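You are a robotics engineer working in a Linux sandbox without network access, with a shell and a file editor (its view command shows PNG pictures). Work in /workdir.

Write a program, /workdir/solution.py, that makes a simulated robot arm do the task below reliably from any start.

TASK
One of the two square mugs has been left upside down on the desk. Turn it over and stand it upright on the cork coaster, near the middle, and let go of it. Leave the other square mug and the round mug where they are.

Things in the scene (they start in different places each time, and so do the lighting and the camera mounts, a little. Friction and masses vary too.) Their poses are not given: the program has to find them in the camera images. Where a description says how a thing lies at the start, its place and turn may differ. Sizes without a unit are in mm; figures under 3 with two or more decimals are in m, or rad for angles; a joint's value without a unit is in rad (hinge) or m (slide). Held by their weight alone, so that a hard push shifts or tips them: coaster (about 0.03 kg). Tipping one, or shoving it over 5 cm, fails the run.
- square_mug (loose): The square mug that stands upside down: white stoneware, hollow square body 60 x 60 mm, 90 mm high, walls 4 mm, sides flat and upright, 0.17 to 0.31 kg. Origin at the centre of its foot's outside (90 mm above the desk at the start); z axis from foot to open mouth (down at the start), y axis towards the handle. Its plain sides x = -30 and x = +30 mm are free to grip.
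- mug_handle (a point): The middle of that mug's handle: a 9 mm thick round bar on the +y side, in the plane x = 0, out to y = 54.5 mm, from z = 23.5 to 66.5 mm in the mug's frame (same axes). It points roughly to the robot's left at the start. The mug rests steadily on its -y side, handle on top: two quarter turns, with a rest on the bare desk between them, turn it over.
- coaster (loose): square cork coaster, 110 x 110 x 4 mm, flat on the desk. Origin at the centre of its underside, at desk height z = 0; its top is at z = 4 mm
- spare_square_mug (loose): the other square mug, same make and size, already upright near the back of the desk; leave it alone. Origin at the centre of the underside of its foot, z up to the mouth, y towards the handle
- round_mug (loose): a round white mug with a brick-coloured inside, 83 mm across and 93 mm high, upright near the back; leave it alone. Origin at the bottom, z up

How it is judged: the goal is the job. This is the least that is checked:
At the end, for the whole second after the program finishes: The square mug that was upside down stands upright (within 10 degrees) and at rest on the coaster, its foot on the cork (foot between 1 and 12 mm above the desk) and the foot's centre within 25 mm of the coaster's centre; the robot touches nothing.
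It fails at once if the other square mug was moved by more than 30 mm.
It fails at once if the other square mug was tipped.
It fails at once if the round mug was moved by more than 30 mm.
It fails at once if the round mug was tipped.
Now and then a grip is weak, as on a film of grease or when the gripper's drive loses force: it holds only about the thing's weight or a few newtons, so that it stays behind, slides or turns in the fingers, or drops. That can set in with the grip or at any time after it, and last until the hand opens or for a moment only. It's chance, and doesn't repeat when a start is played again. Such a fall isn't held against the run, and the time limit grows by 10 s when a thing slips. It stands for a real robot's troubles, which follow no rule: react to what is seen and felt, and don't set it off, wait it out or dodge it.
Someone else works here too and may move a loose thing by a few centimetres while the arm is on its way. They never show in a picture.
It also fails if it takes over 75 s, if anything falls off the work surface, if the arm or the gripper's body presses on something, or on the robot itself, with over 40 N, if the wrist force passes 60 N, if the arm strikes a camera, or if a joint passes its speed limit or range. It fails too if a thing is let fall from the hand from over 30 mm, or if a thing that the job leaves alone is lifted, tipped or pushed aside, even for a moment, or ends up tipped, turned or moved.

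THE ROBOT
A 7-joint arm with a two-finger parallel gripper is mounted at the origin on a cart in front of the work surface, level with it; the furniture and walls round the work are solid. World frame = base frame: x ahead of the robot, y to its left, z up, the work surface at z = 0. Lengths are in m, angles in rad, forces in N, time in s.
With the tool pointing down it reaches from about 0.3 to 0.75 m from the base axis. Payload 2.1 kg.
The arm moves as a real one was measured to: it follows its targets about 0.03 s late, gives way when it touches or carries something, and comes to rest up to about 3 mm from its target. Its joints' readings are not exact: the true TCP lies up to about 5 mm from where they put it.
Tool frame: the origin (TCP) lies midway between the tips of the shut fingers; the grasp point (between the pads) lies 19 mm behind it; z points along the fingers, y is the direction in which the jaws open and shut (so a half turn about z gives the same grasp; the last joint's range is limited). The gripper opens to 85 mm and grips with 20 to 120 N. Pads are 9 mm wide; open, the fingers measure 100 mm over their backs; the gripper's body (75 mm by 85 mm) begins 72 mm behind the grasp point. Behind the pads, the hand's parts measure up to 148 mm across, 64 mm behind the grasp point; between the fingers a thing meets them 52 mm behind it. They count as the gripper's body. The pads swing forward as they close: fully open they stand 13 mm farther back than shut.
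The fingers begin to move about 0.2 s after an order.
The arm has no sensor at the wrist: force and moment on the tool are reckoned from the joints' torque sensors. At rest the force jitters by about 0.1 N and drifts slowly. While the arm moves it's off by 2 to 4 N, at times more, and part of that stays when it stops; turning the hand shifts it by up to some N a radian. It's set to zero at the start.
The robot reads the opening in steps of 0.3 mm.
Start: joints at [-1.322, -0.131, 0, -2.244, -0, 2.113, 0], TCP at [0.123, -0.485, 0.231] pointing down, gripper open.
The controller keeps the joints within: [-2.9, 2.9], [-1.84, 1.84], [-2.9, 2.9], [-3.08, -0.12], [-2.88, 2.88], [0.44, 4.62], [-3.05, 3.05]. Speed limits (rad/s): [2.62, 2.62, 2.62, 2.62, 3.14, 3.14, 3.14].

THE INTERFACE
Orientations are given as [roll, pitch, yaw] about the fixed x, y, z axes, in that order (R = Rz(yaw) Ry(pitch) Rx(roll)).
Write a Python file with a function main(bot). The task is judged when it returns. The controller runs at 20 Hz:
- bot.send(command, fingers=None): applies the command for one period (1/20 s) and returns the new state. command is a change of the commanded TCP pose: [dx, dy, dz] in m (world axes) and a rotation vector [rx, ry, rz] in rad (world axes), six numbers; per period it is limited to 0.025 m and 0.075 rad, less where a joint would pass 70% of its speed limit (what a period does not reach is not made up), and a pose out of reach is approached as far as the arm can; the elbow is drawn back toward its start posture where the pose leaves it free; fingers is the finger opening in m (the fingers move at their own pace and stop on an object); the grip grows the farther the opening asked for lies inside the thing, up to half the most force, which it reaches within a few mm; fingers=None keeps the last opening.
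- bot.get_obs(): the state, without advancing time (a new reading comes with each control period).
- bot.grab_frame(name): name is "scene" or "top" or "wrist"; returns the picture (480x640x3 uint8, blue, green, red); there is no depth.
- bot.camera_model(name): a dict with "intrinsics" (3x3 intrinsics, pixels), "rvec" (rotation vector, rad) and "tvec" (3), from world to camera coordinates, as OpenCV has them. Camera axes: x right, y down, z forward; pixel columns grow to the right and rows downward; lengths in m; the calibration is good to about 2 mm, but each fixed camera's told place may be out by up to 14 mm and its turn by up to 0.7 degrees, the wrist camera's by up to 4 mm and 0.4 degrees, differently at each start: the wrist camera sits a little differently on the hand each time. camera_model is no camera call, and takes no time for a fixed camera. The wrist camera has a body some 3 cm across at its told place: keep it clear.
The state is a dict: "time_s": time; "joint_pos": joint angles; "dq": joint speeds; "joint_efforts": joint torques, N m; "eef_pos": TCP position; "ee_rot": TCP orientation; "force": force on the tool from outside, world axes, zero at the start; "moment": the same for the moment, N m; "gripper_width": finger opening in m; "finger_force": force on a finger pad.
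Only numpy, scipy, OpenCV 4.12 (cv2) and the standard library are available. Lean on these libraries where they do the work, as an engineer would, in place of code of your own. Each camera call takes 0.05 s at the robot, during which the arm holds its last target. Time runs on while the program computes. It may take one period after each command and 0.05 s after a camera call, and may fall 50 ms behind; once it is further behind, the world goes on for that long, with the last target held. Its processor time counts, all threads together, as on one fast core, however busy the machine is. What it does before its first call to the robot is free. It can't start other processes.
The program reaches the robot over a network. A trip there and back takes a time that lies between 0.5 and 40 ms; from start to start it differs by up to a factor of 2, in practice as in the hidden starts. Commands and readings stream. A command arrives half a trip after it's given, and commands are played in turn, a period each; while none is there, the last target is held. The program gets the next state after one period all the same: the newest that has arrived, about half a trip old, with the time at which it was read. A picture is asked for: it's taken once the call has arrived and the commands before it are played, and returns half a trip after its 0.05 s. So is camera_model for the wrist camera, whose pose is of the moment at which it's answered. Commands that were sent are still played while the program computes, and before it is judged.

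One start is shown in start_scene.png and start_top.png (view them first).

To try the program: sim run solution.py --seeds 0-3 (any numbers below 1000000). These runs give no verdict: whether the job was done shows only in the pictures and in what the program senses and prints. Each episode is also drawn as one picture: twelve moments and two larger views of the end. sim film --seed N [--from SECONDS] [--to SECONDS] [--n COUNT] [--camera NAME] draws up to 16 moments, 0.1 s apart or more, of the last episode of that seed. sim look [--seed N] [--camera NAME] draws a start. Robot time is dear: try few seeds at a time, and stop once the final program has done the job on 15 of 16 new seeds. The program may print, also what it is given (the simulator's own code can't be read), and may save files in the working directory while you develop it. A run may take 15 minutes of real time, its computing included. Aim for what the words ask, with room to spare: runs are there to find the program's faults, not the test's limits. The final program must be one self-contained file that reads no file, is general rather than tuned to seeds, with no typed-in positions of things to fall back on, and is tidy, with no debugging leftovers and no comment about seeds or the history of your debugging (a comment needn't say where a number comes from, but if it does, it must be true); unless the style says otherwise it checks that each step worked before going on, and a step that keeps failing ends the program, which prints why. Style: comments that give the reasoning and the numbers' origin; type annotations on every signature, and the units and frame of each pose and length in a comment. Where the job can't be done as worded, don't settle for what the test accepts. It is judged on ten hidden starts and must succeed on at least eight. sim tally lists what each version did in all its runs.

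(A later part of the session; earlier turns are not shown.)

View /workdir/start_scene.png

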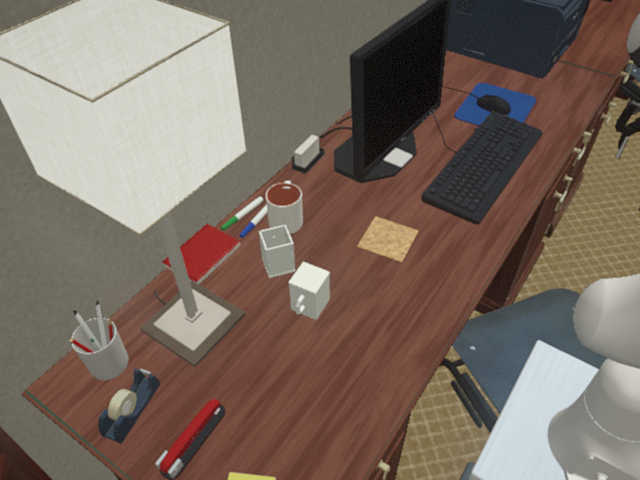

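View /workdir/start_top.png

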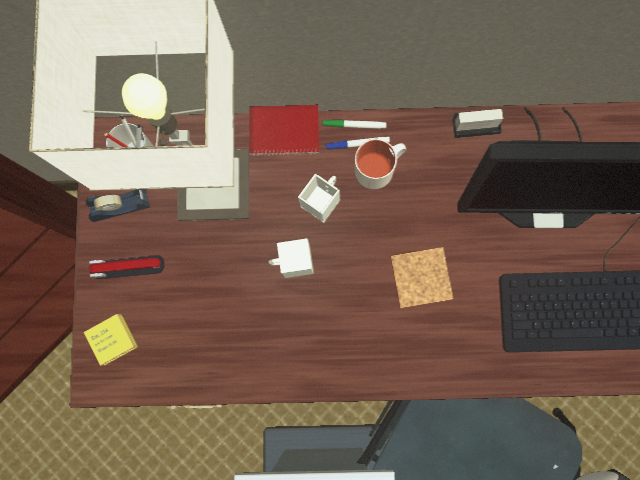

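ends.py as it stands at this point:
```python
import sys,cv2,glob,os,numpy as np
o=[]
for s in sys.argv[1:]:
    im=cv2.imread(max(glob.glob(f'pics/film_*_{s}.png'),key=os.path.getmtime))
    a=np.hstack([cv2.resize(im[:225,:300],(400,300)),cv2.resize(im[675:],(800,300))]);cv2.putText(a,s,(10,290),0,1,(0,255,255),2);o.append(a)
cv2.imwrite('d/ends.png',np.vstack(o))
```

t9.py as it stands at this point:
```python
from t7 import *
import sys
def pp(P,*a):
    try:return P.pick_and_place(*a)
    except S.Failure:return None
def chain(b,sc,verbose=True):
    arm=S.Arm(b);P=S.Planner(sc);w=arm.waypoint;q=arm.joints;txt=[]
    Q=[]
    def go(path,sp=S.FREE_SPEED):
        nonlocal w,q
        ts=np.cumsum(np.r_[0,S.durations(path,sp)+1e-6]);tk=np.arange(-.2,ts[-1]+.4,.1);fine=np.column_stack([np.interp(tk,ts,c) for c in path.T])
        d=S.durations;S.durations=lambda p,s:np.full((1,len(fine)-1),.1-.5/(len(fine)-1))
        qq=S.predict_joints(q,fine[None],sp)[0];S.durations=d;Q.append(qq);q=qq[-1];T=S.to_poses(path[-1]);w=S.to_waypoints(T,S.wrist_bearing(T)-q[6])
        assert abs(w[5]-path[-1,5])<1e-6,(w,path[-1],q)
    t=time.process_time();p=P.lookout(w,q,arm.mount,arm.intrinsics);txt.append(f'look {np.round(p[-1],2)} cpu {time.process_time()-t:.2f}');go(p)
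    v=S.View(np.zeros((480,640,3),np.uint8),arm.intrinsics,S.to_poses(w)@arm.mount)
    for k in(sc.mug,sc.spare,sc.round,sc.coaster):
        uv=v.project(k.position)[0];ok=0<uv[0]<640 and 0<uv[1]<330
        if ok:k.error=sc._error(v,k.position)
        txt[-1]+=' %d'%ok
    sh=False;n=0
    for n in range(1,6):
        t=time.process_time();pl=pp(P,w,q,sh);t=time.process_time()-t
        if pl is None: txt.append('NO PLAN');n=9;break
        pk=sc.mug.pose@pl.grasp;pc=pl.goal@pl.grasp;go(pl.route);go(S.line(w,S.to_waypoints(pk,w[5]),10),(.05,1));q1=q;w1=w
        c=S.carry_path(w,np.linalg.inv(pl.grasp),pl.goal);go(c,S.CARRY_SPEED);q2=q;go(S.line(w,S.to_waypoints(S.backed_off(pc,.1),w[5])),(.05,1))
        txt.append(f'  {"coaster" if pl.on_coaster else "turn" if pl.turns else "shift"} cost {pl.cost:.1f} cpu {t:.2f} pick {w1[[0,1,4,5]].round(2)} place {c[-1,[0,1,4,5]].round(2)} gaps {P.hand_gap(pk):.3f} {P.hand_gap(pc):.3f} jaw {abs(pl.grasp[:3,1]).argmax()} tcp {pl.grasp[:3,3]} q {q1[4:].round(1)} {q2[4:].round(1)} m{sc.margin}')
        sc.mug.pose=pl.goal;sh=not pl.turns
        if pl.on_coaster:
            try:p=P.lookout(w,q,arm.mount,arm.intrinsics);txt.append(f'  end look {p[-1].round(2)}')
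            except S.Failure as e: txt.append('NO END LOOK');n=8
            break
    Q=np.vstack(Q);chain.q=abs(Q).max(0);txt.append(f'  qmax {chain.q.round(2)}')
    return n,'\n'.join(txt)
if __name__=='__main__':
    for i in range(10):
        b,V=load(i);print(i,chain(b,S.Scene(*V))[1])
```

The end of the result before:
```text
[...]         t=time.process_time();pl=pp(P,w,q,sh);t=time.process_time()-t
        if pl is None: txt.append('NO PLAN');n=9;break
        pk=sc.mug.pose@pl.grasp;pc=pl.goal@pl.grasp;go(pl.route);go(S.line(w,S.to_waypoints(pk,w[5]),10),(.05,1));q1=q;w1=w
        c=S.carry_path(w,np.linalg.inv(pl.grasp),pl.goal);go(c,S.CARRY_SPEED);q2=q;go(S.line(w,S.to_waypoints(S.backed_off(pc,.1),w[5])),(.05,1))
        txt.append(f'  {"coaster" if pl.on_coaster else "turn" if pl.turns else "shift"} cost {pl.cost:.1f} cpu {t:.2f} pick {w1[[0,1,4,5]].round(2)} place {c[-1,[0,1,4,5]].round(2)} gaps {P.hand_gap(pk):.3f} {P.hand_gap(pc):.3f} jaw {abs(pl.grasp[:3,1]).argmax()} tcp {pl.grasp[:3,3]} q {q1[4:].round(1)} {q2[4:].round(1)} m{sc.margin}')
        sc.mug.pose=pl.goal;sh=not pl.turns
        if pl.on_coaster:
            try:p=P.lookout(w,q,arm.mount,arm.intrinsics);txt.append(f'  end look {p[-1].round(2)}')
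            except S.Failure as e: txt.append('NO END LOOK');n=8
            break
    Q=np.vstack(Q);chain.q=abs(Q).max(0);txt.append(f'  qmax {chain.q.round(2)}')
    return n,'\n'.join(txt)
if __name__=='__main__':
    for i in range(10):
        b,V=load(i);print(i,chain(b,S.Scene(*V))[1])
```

```bash
cd /workdir && cat > t30.py <<'E'
from t9 import *
for i in range(41):
    b,V=load(i);n,t=chain(b,S.Scene(*V));print(i,n,t if n>3 or 'jaw 1' in t or 'm-' in t else chain.q.round(1))
E
OMP_NUM_THREADS=1 python3 t30.py
```

```text
0 3 [1.3 0.6 0.4 2.5 1.  2.7 2.6]
1 2 [nan nan nan nan nan nan nan]
2 3 [1.3 0.4 0.5 2.6 1.  2.6 2.6]
3 2 [1.3 0.6 0.9 2.6 1.  2.6 2.7]
4 3 [1.3 0.5 0.5 2.5 0.9 2.6 2.6]
5 2 [1.3 0.6 0.9 2.6 1.  2.6 2.7]
6 2 [1.3 0.5 0.9 2.6 1.1 2.6 2.6]
7 2 [1.3 0.7 0.9 2.6 1.1 2.6 2.7]
8 3 [1.3 0.4 0.8 2.6 1.  2.6 2.7]
9 3 [1.3 0.5 0.5 2.5 1.2 2.5 2.6]
10 3 [1.3 0.5 0.5 2.6 1.  2.6 2.7]
11 3 [1.3 0.5 0.5 2.6 1.  2.6 2.6]
12 3 [1.3 0.6 0.6 2.6 1.1 2.7 2.6]
13 3 [1.3 0.5 0.4 2.7 1.1 2.7 2.6]
14 3 [1.3 0.5 0.5 2.6 1.1 2.7 2.7]
15 3 [1.3 0.7 0.8 2.6 1.2 2.9 2.6]
16 2 [1.3 0.4 0.7 2.7 0.9 2.6 2.7]
17 4 look [ 0.54 -0.09  0.34  3.14 -0.26  0.52] cpu 0.11 1 1 1 1
  shift cost 29.0 cpu 0.29 pick [ 0.51 -0.08 -0.26  1.17] place [ 0.47 -0.04 -0.26  1.52] gaps 0.111 0.111 jaw 0 tcp [-0.     0.002  0.008] q [ 0.5  2.6 -1.8] [ 0.4  2.5 -2. ] m0.015
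  turn cost 18.0 cpu 0.15 pick [ 0.47 -0.04  0.79  1.52] place [ 0.47 -0.04 -0.79  1.57] gaps 0.089 0.067 jaw 0 tcp [-0.    -0.005  0.005] q [-0.9  2.1 -0.6] [ 0.8  2.  -2.6] m0.015
  shift cost 15.6 cpu 0.31 pick [ 0.47 -0.04 -0.79  1.57] place [ 0.43 -0.08 -0.79  1.57] gaps 0.067 0.067 jaw 0 tcp [-0.    -0.005  0.005] q [ 0.7  2.1 -2.6] [ 0.7  2.  -2.6] m0.015
  coaster cost 14.8 cpu 0.18 pick [ 0.43 -0.08  0.79  1.57] place [ 0.59 -0.27 -0.79  0.52] gaps 0.067 0.044 jaw 0 tcp [-0.    -0.005 -0.005] q [-1.1  2.2 -0.5] [ 1.2  2.5 -2.2] m0.015
  end look [ 0.56 -0.21  0.24  3.14 -0.52  0.  ]
  qmax [1.32 0.48 0.61 2.61 1.22 2.6  2.6 ]
18 3 [1.3 0.6 0.5 2.6 1.1 2.6 2.6]
19 2 [1.3 0.6 0.9 2.5 1.2 2.5 2.6]
20 2 [1.3 0.8 0.6 2.6 1.  2.6 2.7]
21 3 [1.3 0.5 0.5 2.6 1.  2.6 2.6]
22 3 [1.3 0.5 0.5 2.6 1.2 2.6 2.7]
23 3 [1.3 0.7 0.5 2.6 1.1 2.6 2.6]
24 2 [nan nan nan nan nan nan nan]
25 3 [1.3 0.6 0.5 2.5 1.  2.7 2.4]
26 3 [1.3 0.3 0.7 2.6 1.1 2.6 2.7]
27 3 [1.3 0.5 0.4 2.5 1.  2.7 2.6]
28 3 look [ 0.62 -0.03  0.34  3.14  0.    2.09] cpu 0.10 1 1 1 1
  shift cost 42.8 cpu 0.25 pick [ 0.61 -0.07 -0.   -0.71] place [ 0.46 -0.08  0.   -0.01] gaps 0.032 0.184 jaw 1 tcp [ 0.015  0.    -0.016] q [0.  2.4 0.6] [-0.   2.5 -0.2] m0.015
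  turn cost 18.4 cpu 0.21 pick [ 0.47 -0.08 -0.79 -1.58] place [ 0.43 -0.08  0.79 -1.57] gaps 0.112 0.067 jaw 0 tcp [-0.    -0.005  0.005] q [-1.   2.2  2.6] [0.7 2.  0.5] m0.015
  coaster cost 3.6 cpu 0.16 pick [ 0.43 -0.08 -0.79 -1.57] place [ 0.39 -0.26  0.79 -1.57] gaps 0.067 0.075 jaw 0 tcp [-0.    -0.005 -0.005] q [-1.1  2.2  2.6] [0.6 1.7 0.4] m0.015
  end look [ 0.37 -0.39  0.3   3.14  0.26 -1.57]
  qmax [1.32 0.6  0.8  2.73 1.07 2.75 2.65]
29 3 [1.3 0.4 0.5 2.5 1.  2.8 2.6]
30 2 [1.3 0.7 1.1 2.6 1.2 2.6 2.6]
31 2 [1.3 0.5 0.9 2.6 0.9 2.6 2.7]
32 3 [1.3 0.5 0.4 2.7 1.1 2.7 2.6]
33 2 [1.3 0.6 1.2 2.6 1.  2.6 2.7]
34 2 [nan nan nan nan nan nan nan]
35 3 [1.3 0.4 0.7 2.6 1.2 2.6 2.6]
36 3 [1.3 0.5 0.4 2.5 0.9 2.7 2.6]
37 3 [1.3 0.5 0.5 2.7 1.1 2.6 2.6]
38 2 [1.3 0.5 1.2 2.6 1.  2.6 2.7]
39 2 [1.3 0.6 0.7 2.6 1.1 2.6 2.7]
40 3 [1.3 0.4 0.5 2.6 1.5 2.7 2.6]
```

```bash
cd /workdir && sed -i 's/    Q=np.vstack(Q);chain.q/    chain.Q=Q;Q=np.vstack(Q);chain.q/' t9.py && cat > t31.py <<'E'
from t9 import *
for i in (1,24,34):
    b,V=load(i);n,t=chain(b,S.Scene(*V));print(i,t)
    for k,q in enumerate(chain.Q):
        if np.isnan(q).any(): print(k);print(q.round(2))
E
OMP_NUM_THREADS=1 python3 t31.py
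```

```text
1 look [ 0.53 -0.03  0.32  3.14  0.    0.  ] cpu 0.11 1 0 0 1
  turn cost 22.6 cpu 0.24 pick [ 0.48  0.19 -0.52 -1.12] place [ 0.43 -0.03  1.05 -1.57] gaps 0.117 0.064 jaw 0 tcp [-0.    -0.003  0.005] q [-0.8  2.3  2.3] [0.9 1.8 0.4] m0.015
  coaster cost 4.0 cpu 0.11 pick [ 0.43 -0.04 -0.79 -1.57] place [ 0.5  -0.21  0.79 -2.09] gaps 0.067 0.104 jaw 0 tcp [-0.    -0.005 -0.005] q [-1.   2.2  2.7] [0.9 2.1 0.7] m0.015
  end look [ 0.42 -0.3   0.3   3.14  0.26 -2.09]
  qmax [nan nan nan nan nan nan nan]
1
[[-0.53 -0.09  0.44 -1.95  0.04  1.87 -0.09]
 [-0.51 -0.09  0.43 -1.95  0.04  1.87 -0.09]
 [-0.5  -0.09  0.42 -1.95  0.04  1.87 -0.09]
 [-0.47 -0.16  0.43 -2.09  0.07  1.99  0.05]
 [-0.43 -0.22  0.46 -2.21  0.08  2.11  0.21]
 [-0.4  -0.26  0.5  -2.31  0.07  2.22  0.39]
 [-0.38 -0.29  0.56 -2.39  0.04  2.32  0.6 ]
 [-0.38 -0.29  0.65 -2.44 -0.03  2.39  0.85]
 [-0.4  -0.27  0.76 -2.46 -0.14  2.43  1.13]
 [-0.45 -0.21  0.89 -2.45 -0.28  2.42  1.44]
 [-0.51 -0.1   1.04 -2.39 -0.48  2.34  1.78]
 [  nan   nan   nan   nan   nan   nan   nan]
 [-0.31  0.32  1.06 -2.19 -0.87  1.98  2.38]
 [-0.27  0.29  1.01 -2.2  -0.85  2.    2.36]
 [-0.23  0.28  0.97 -2.2  -0.83  2.01  2.35]
 [-0.2   0.26  0.93 -2.2  -0.81  2.03  2.34]]
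24 look [ 0.49 -0.18  0.32  3.14  0.   -1.05] cpu 0.07 1 1 1 1
  turn cost 17.5 cpu 0.23 pick [ 0.52 -0.04 -0.79 -1.52] place [ 0.43 -0.04  0.79 -1.57] gaps 0.085 0.067 jaw 0 tcp [-0.    -0.005  0.005] q [-1.   2.1  2.5] [0.8 2.1 0.5] m0.015
  coaster cost 3.7 cpu 0.12 pick [ 0.43 -0.04 -0.79 -1.57] place [ 0.45 -0.24  0.79 -1.83] gaps 0.067 0.099 jaw 0 tcp [-0.    -0.005 -0.005] q [-1.   2.2  2.7] [0.7 1.9 0.6] m0.015
  end look [ 0.43 -0.36  0.3   3.14  0.26 -1.57]
  qmax [nan nan nan nan nan nan nan]
1
[[-0.81 -0.14  0.42 -2.01  0.06  1.88  0.64]
 [-0.79 -0.14  0.41 -2.01  0.06  1.88  0.64]
 [-0.78 -0.14  0.39 -2.01  0.06  1.88  0.64]
 [-0.74 -0.22  0.44 -2.17  0.02  2.04  0.8 ]
 [-0.71 -0.26  0.51 -2.29 -0.06  2.18  0.99]
 [-0.7  -0.26  0.6  -2.37 -0.18  2.28  1.24]
 [-0.71 -0.21  0.73 -2.4  -0.35  2.32  1.54]
 [-0.74 -0.1   0.87 -2.37 -0.58  2.26  1.88]
 [  nan   nan   nan   nan   nan   nan   nan]
 [  nan   nan   nan   nan   nan   nan   nan]
 [-0.36  0.47  0.84 -2.08 -1.05  1.73  2.57]
 [-0.32  0.45  0.8  -2.09 -1.03  1.75  2.56]
 [-0.28  0.43  0.75 -2.09 -1.02  1.77  2.55]
 [-0.25  0.42  0.71 -2.09 -1.    1.78  2.54]]
34 look [ 0.58 -0.04  0.34  3.14 -0.26  0.  ] cpu 0.07 1 1 1 1
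  turn cost 31.1 cpu 0.14 pick [ 0.55 -0.04 -1.05 -1.75] place [ 0.43 -0.08  0.52 -1.57] gaps 0.029 0.069 jaw 0 tcp [-0.    -0.006  0.004] q [-0.7  1.8  2.5] [0.7 2.2 0.6] m0.015
  coaster cost 3.6 cpu 0.17 pick [ 0.43 -0.08 -0.79 -1.57] place [ 0.54 -0.2   0.79 -2.09] gaps 0.067 0.080 jaw 0 tcp [-0.    -0.005 -0.005] q [-1.1  2.2  2.6] [0.9 2.1 0.8] m0.015
  end look [ 0.47 -0.28  0.22  3.14  0.26 -2.09]
  qmax [nan nan nan nan nan nan nan]
1
[[-0.5  -0.19  0.39 -2.09  0.12  2.17 -0.16]
 [-0.48 -0.19  0.38 -2.09  0.12  2.17 -0.15]
 [-0.47 -0.19  0.37 -2.09  0.11  2.17 -0.15]
 [-0.46 -0.22  0.38 -2.18  0.09  2.29 -0.01]
 [-0.46 -0.25  0.42 -2.27  0.05  2.4   0.16]
 [-0.48 -0.26  0.47 -2.34 -0.03  2.5   0.36]
 [-0.52 -0.26  0.54 -2.39 -0.15  2.58  0.6 ]
 [-0.59 -0.25  0.63 -2.42 -0.31  2.62  0.87]
 [-0.67 -0.23  0.75 -2.42 -0.49  2.62  1.17]
 [-0.75 -0.18  0.88 -2.4  -0.68  2.56  1.47]
 [-0.8  -0.09  1.   -2.35 -0.87  2.43  1.76]
 [  nan   nan   nan   nan   nan   nan   nan]
 [-0.67  0.25  1.03 -2.2  -1.16  2.    2.2 ]
 [-0.5   0.38  0.94 -2.11 -1.2   1.83  2.34]
 [-0.34  0.49  0.83 -2.   -1.2   1.69  2.44]
 [-0.2   0.59  0.73 -1.88 -1.17  1.57  2.52]
 [-0.07  0.7   0.62 -1.73 -1.13  1.47  2.57]
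 [ 0.05  0.81  0.52 -1.56 -1.07  1.37  2.61]
 [ 0.11  0.85  0.45 -1.5  -1.03  1.35  2.61]
 [ 0.15  0.83  0.4  -1.5  -1.    1.38  2.6 ]
 [ 0.18  0.82  0.36 -1.5  -0.97  1.4   2.59]
 [ 0.21  0.81  0.31 -1.51 -0.95  1.41  2.58]]
```

```bash
cd /workdir && md5sum solution.py; sim run solution.py --seeds 112-115 | grep -v drawn; python3 ends.py 112 113 114 115
```

View /workdir/d/ends.png

```text
a279537e8d97df02137999552977fde9  solution.py
seed 112: ran (29.53 s, 0.94 s of it while the program computed)
  peaks (forces smoothed over 0.04 s; joint_speed as a share of its limit): {'wrist_N': 5.88, 'joint_speed': 0.6}
  printed:
      3.0 s  laying the mug on its side
     15.2 s  taking the mug to the coaster
     28.2 s  the mug's middle is 3 mm from the coaster's
     28.2 s  done: the mug stands upright on the coaster
seed 113: ran (40.49 s, 1.43 s of it while the program computed)
  peaks (forces smoothed over 0.04 s; joint_speed as a share of its limit): {'wrist_N': 7.26, 'joint_speed': 0.58}
  printed:
      3.2 s  laying the mug on its side
     10.7 s  setback: the mug slipped in the fingers
     10.7 s  laying the mug on its side
     20.9 s  taking the mug to the coaster
     28.2 s  setback: the mug slipped in the fingers
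     28.2 s  taking the mug to the coaster
     39.1 s  the mug's middle is 2 mm from the coaster's
     39.1 s  done: the mug stands upright on the coaster
seed 114: ran (36.93 s, 1.18 s of it while the program computed)
  peaks (forces smoothed over 0.04 s; joint_speed as a share of its limit): {'wrist_N': 8.71, 'joint_speed': 0.58}
  printed:
      2.6 s  shifting the mug into the open
     11.7 s  laying the mug on its side
     22.4 s  taking the mug to the coaster
     35.6 s  the mug's middle is 2 mm from the coaster's
     35.6 s  done: the mug stands upright on the coaster
seed 115: ran (29.9 s, 0.82 s of it while the program computed)
  peaks (forces smoothed over 0.04 s; joint_speed as a share of its limit): {'wrist_N': 7.72, 'joint_speed': 0.59}
  printed:
      3.1 s  laying the mug on its side
     15.1 s  taking the mug to the coaster
     28.5 s  the mug's middle is 6 mm from the coaster's
     28.5 s  done: the mug stands upright on the coaster
4 run
```

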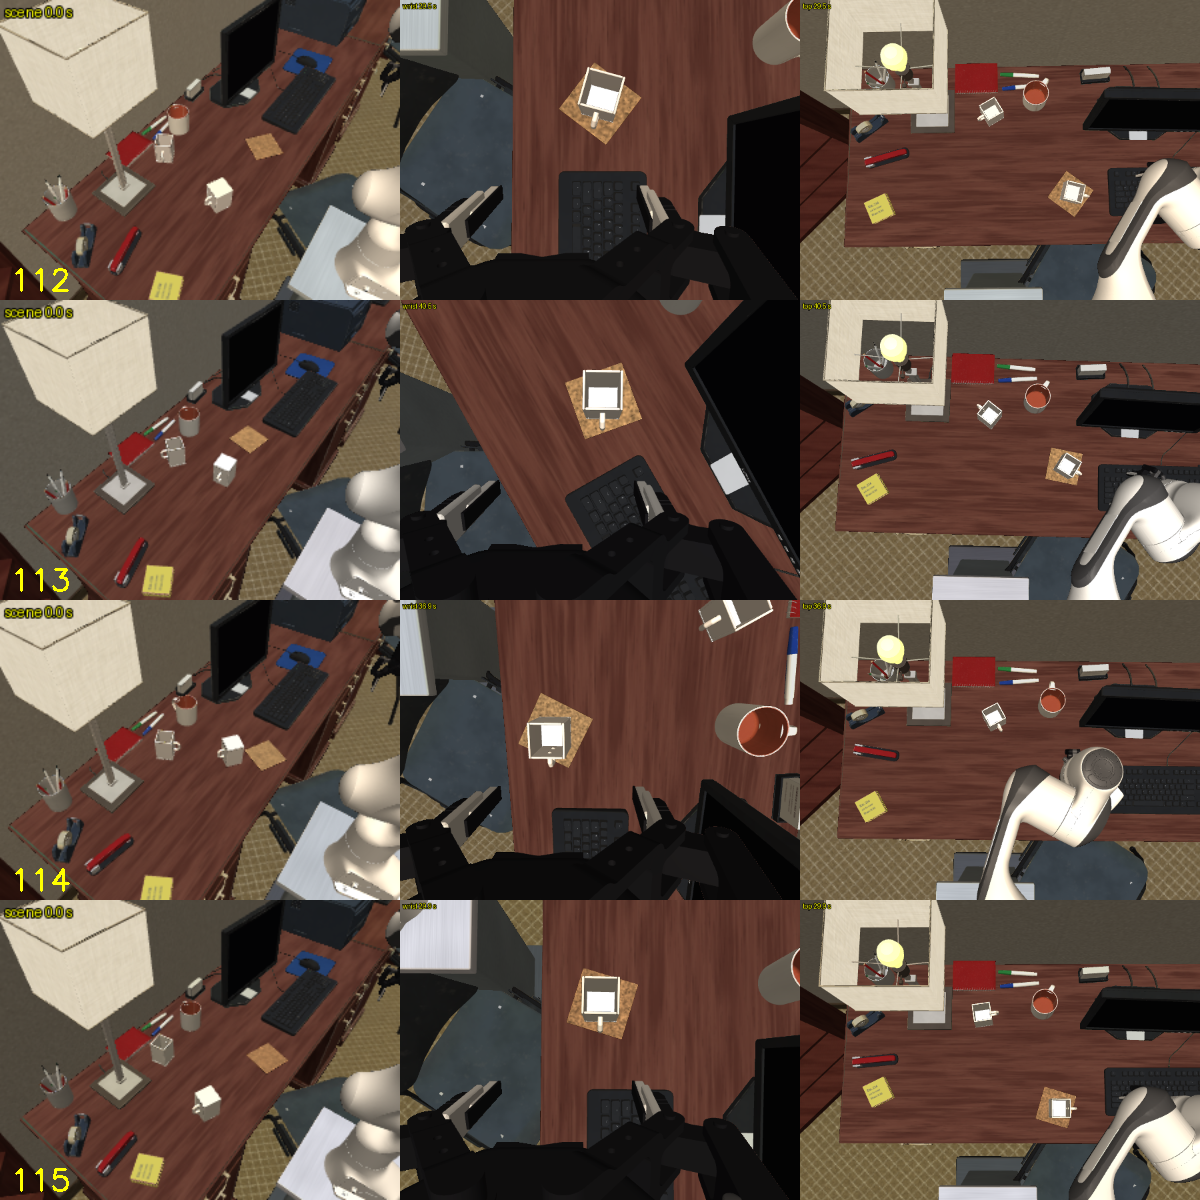

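```bash
cd /workdir && sim film --seed 113 --from 7.4 --to 9.5 --n 8 --camera wrist; sim film --seed 113 --from 24.9 --to 27 --n 8 --camera wrist; python3 -c "
import cv2,glob,os,numpy as np
cv2.imwrite('d/a.png',np.vstack([cv2.imread(f) for f in sorted(glob.glob('pics/part_*_113.png'),key=os.path.getmtime)]))"; sim run solution.py --seeds 116-119 | grep -v drawn; python3 ends.py 116 117 118 119
```

View /workdir/d/a.png

View /workdir/d/ends.png

```text
picture: /workdir/pics/part_4_113.png
picture: /workdir/pics/part_5_113.png
seed 116: ran (37.44 s, 1.09 s of it while the program computed)
  peaks (forces smoothed over 0.04 s; joint_speed as a share of its limit): {'wrist_N': 10.16, 'joint_speed': 0.58}
  printed:
      2.8 s  shifting the mug into the open
     12.0 s  laying the mug on its side
     23.4 s  taking the mug to the coaster
     36.1 s  the mug's middle is 2 mm from the coaster's
     36.1 s  done: the mug stands upright on the coaster
seed 117: ran (38.58 s, 1.06 s of it while the program computed)
  peaks (forces smoothed over 0.04 s; joint_speed as a share of its limit): {'wrist_N': 9.17, 'joint_speed': 0.58}; upsets: ['square_mug was moved 29 mm at 2.3 s']
  printed:
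      3.1 s  shifting the mug into the open
     12.5 s  laying the mug on its side
     23.5 s  taking the mug to the coaster
     37.2 s  the mug's middle is 3 mm from the coaster's
     37.2 s  done: the mug stands upright on the coaster
seed 118: ran (39.4 s, 1.27 s of it while the program computed)
  peaks (forces smoothed over 0.04 s; joint_speed as a share of its limit): {'wrist_N': 10.76, 'joint_speed': 0.58}; upsets: ['square_mug was moved 15 mm at 3.5 s']
  printed:
      3.0 s  shifting the mug into the open
      6.2 s  setback: things are not where they were
      6.2 s  shifting the mug into the open
     14.7 s  laying the mug on its side
     25.3 s  taking the mug to the coaster
     38.0 s  the mug's middle is 3 mm from the coaster's
     38.0 s  done: the mug stands upright on the coaster
seed 119: ran (38.98 s, 1.84 s of it while the program computed)
  peaks (forces smoothed over 0.04 s; joint_speed as a share of its limit): {'wrist_N': 6.03, 'joint_speed': 0.59}; upsets: ['square_mug was moved 27 mm at 4.4 s']
  printed:
      3.3 s  laying the mug on its side
      6.4 s  setback: things are not where they were
      6.4 s  laying the mug on its side
     16.5 s  shifting the mug into the open
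     24.6 s  taking the mug to the coaster
     37.6 s  the mug's middle is 11 mm from the coaster's
     37.6 s  done: the mug stands upright on the coaster
4 run
```

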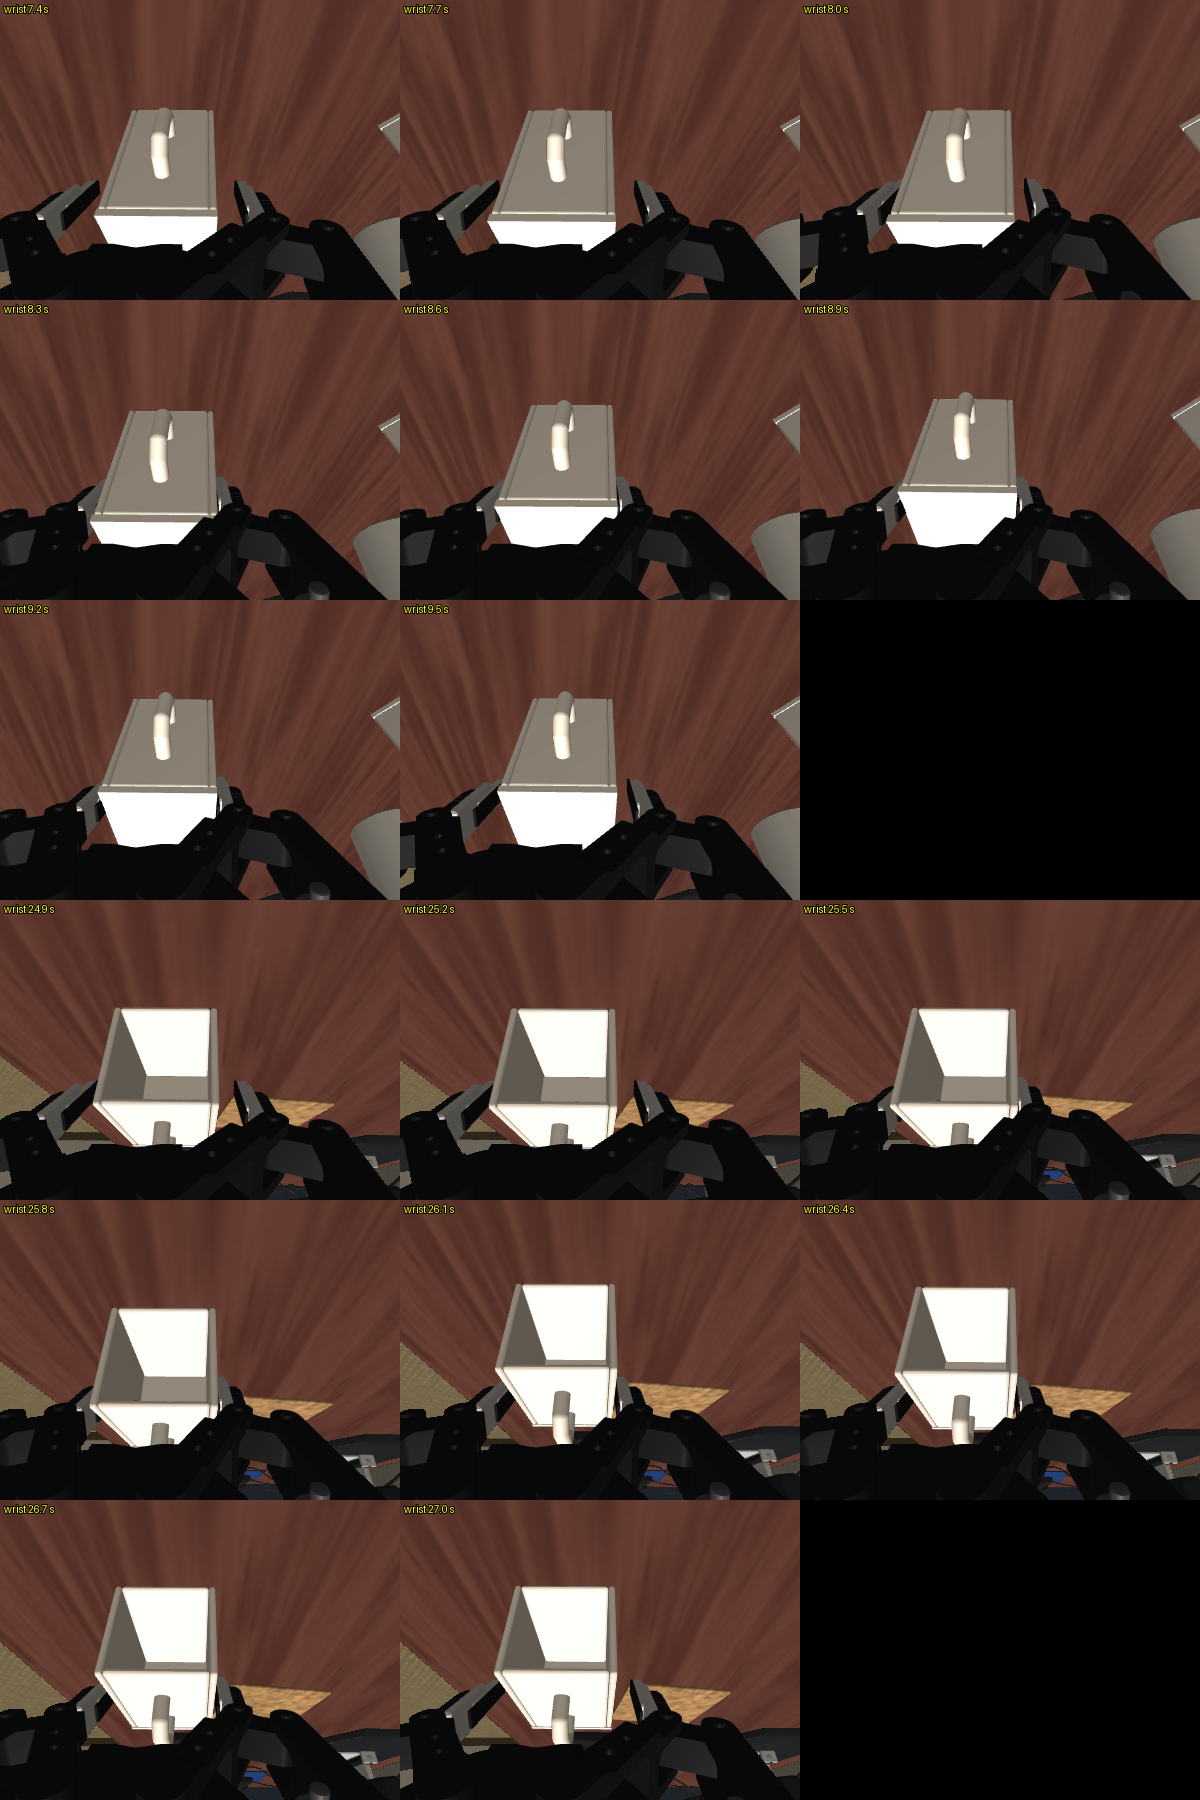

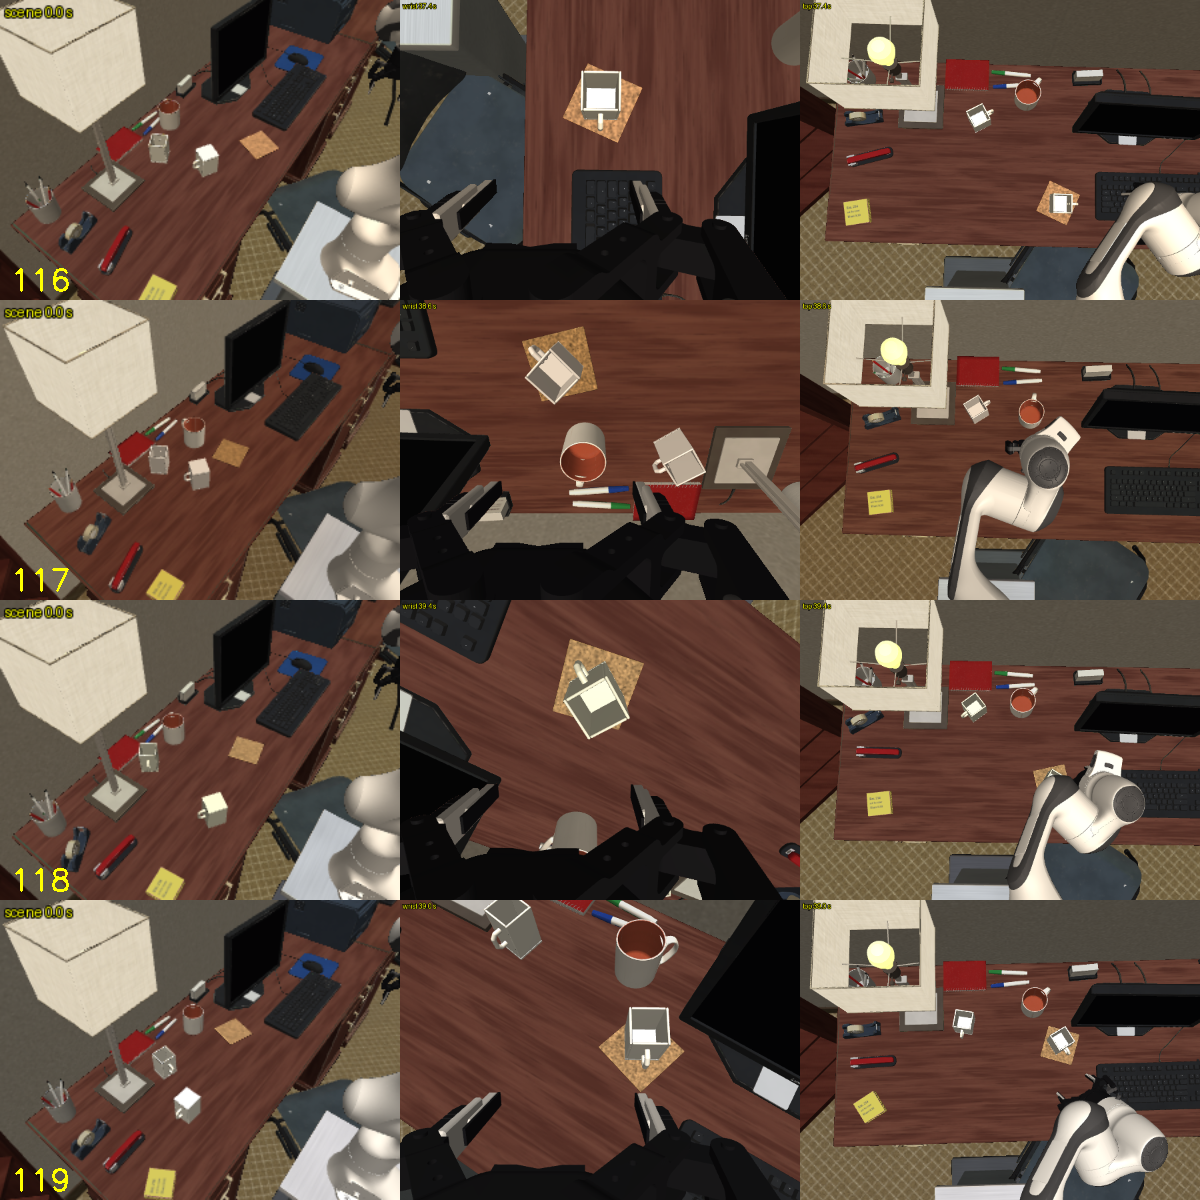

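```bash
cd /workdir && sim run solution.py --seeds 120-123 | grep -v drawn; python3 ends.py 120 121 122 123
```

View /workdir/d/ends.png

```text
seed 120: ran (28.08 s, 0.7 s of it while the program computed)
  peaks (forces smoothed over 0.04 s; joint_speed as a share of its limit): {'wrist_N': 6.77, 'joint_speed': 0.59}
  printed:
      2.6 s  laying the mug on its side
     13.7 s  taking the mug to the coaster
     26.7 s  the mug's middle is 2 mm from the coaster's
     26.7 s  done: the mug stands upright on the coaster
seed 121: ran (36.27 s, 1.24 s of it while the program computed)
  peaks (forces smoothed over 0.04 s; joint_speed as a share of its limit): {'wrist_N': 9.41, 'joint_speed': 0.57}; upsets: ['square_mug was moved 15 mm at 3.6 s']
  printed:
      3.0 s  shifting the mug into the open
     12.1 s  laying the mug on its side
     22.4 s  taking the mug to the coaster
     34.9 s  the mug's middle is 3 mm from the coaster's
     34.9 s  done: the mug stands upright on the coaster
seed 122: ran (38.75 s, 1.03 s of it while the program computed)
  peaks (forces smoothed over 0.04 s; joint_speed as a share of its limit): {'wrist_N': 9.78, 'joint_speed': 0.59}; upsets: ['square_mug was moved 25 mm at 3.5 s']
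  printed:
      2.8 s  shifting the mug into the open
      4.8 s  setback: things are not where they were
      4.8 s  shifting the mug into the open
     13.8 s  laying the mug on its side
     24.6 s  taking the mug to the coaster
     37.4 s  the mug's middle is 4 mm from the coaster's
     37.4 s  done: the mug stands upright on the coaster
seed 123: ran (37.02 s, 1.52 s of it while the program computed)
  peaks (forces smoothed over 0.04 s; joint_speed as a share of its limit): {'wrist_N': 8.81, 'joint_speed': 0.58}; upsets: ['square_mug was moved 18 mm at 2.3 s']
  printed:
      3.4 s  shifting the mug into the open
     12.2 s  laying the mug on its side
     22.6 s  taking the mug to the coaster
     35.7 s  the mug's middle is 4 mm from the coaster's
     35.7 s  done: the mug stands upright on the coaster
4 run
```

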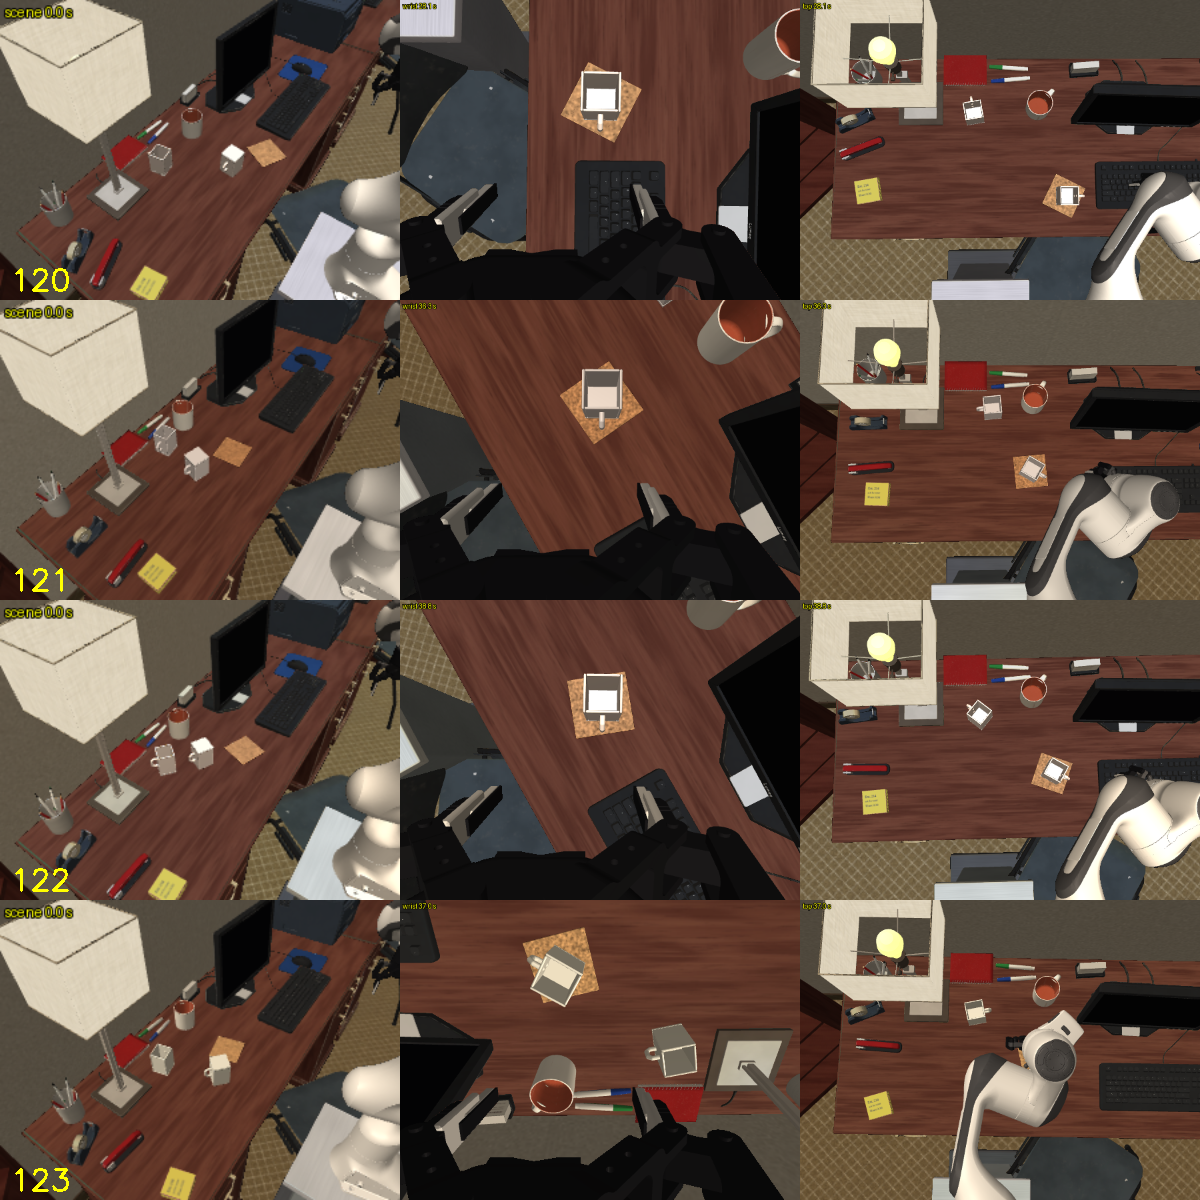

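```bash
cd /workdir && sim run solution.py --seeds 124-127 | grep -v drawn; python3 ends.py 124 125 126 127; sim tally; md5sum solution.py
```

View /workdir/d/ends.png

```text
seed 124: ran (48.98 s, 1.73 s of it while the program computed)
  peaks (forces smoothed over 0.04 s; joint_speed as a share of its limit): {'wrist_N': 11.86, 'joint_speed': 0.58}
  printed:
      3.1 s  shifting the mug into the open
     12.0 s  laying the mug on its side
     18.7 s  setback: the mug slipped in the fingers
     18.7 s  laying the mug on its side
     28.4 s  taking the mug to the coaster
     35.7 s  setback: the mug slipped in the fingers
     35.7 s  taking the mug to the coaster
     47.6 s  the mug's middle is 5 mm from the coaster's
     47.6 s  done: the mug stands upright on the coaster
seed 125: ran (38.37 s, 1.36 s of it while the program computed)
  peaks (forces smoothed over 0.04 s; joint_speed as a share of its limit): {'wrist_N': 7.35, 'joint_speed': 0.57}; upsets: ['square_mug was moved 32 mm at 3.5 s']
  printed:
      3.0 s  shifting the mug into the open
      4.6 s  setback: things are not where they were
      4.6 s  shifting the mug into the open
     13.5 s  laying the mug on its side
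     23.8 s  taking the mug to the coaster
     37.0 s  the mug's middle is 3 mm from the coaster's
     37.0 s  done: the mug stands upright on the coaster
seed 126: ran (32.62 s, 1.33 s of it while the program computed)
  peaks (forces smoothed over 0.04 s; joint_speed as a share of its limit): {'wrist_N': 7.08, 'joint_speed': 0.6}; upsets: ['square_mug was moved 18 mm at 4.3 s']
  printed:
      3.3 s  shifting the mug into the open
      5.5 s  setback: things are not where they were
      5.5 s  laying the mug on its side
     18.6 s  taking the mug to the coaster
     31.3 s  the mug's middle is 3 mm from the coaster's
     31.3 s  done: the mug stands upright on the coaster
seed 127: ran (28.67 s, 0.99 s of it while the program computed)
  peaks (forces smoothed over 0.04 s; joint_speed as a share of its limit): {'wrist_N': 7.07, 'joint_speed': 0.59}
  printed:
      2.8 s  laying the mug on its side
     13.5 s  taking the mug to the coaster
     27.3 s  the mug's middle is 4 mm from the coaster's
     27.3 s  done: the mug stands upright on the coaster
4 run
versions 1-5: 47 runs
version 6, dev.py: 1 runs, on seeds 17; peak wrist force 9 N, highest fall 24 mm, largest shift of a thing to be left alone 0 mm
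version 7, dev.py: 1 runs, on seeds 20; peak wrist force 8 N, highest fall 33 mm, largest shift of a thing to be left alone 0 mm
version 8, dev.py: 1 runs, on seeds 1; peak wrist force 11 N, highest fall 31 mm, largest shift of a thing to be left alone 0 mm
version 9, dev.py: 6 runs, on seeds 1-3,10,21-22; peak wrist force 9 N, highest fall 0 mm, largest shift of a thing to be left alone 0 mm
version 10, dev.py: 1 runs, on seeds 3; peak wrist force 8 N, highest fall 0 mm, largest shift of a thing to be left alone 0 mm
version 11, solution.py: 4 runs, on seeds 100-103; peak wrist force 9 N, highest fall 0 mm, largest shift of a thing to be left alone 0 mm
version 12, dev.py: 1 runs, on seeds 101; peak wrist force 9 N, highest fall 0 mm, largest shift of a thing to be left alone 0 mm
version 13, dev.py: 1 runs, on seeds 101; peak wrist force 9 N, highest fall 0 mm, largest shift of a thing to be left alone 0 mm
version 14, solution.py: 4 runs, on seeds 104-107; peak wrist force 9 N, highest fall 0 mm, largest shift of a thing to be left alone 0 mm
version 15, dev.py: 1 runs, on seeds 106; peak wrist force 9 N, highest fall 0 mm, largest shift of a thing to be left alone 0 mm
version 16, solution.py: 4 runs, on seeds 108-111; peak wrist force 10 N, highest fall 0 mm, largest shift of a thing to be left alone 0 mm
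version 17, solution.py as it stands: 16 runs, on seeds 112-127; peak wrist force 12 N, highest fall 0 mm, largest shift of a thing to be left alone 0 mm
a279537e8d97df02137999552977fde9  solution.py
```

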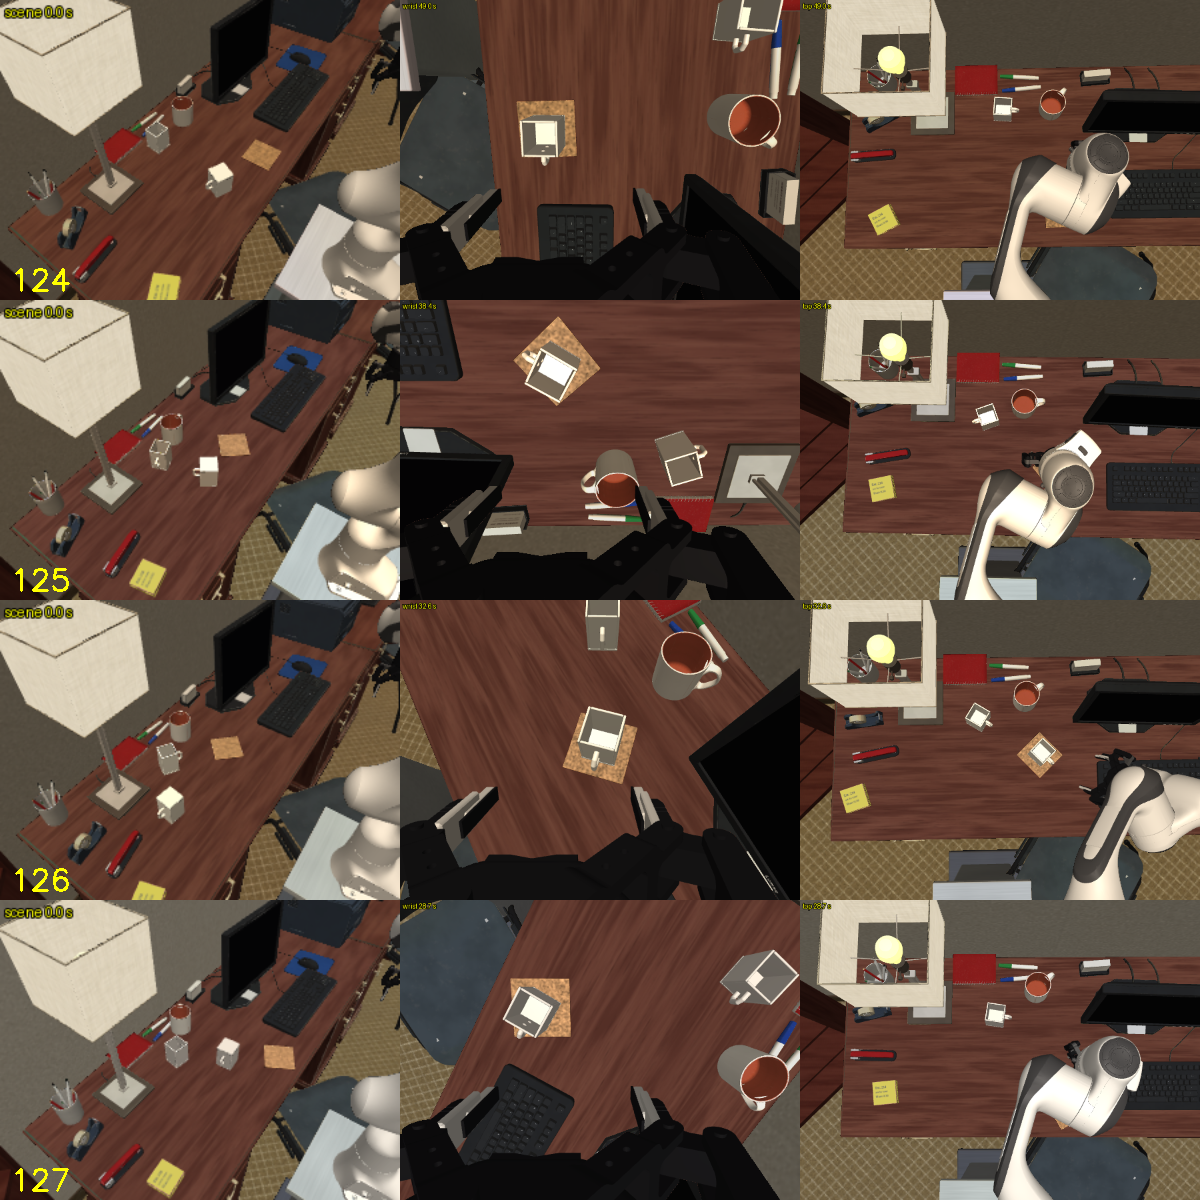

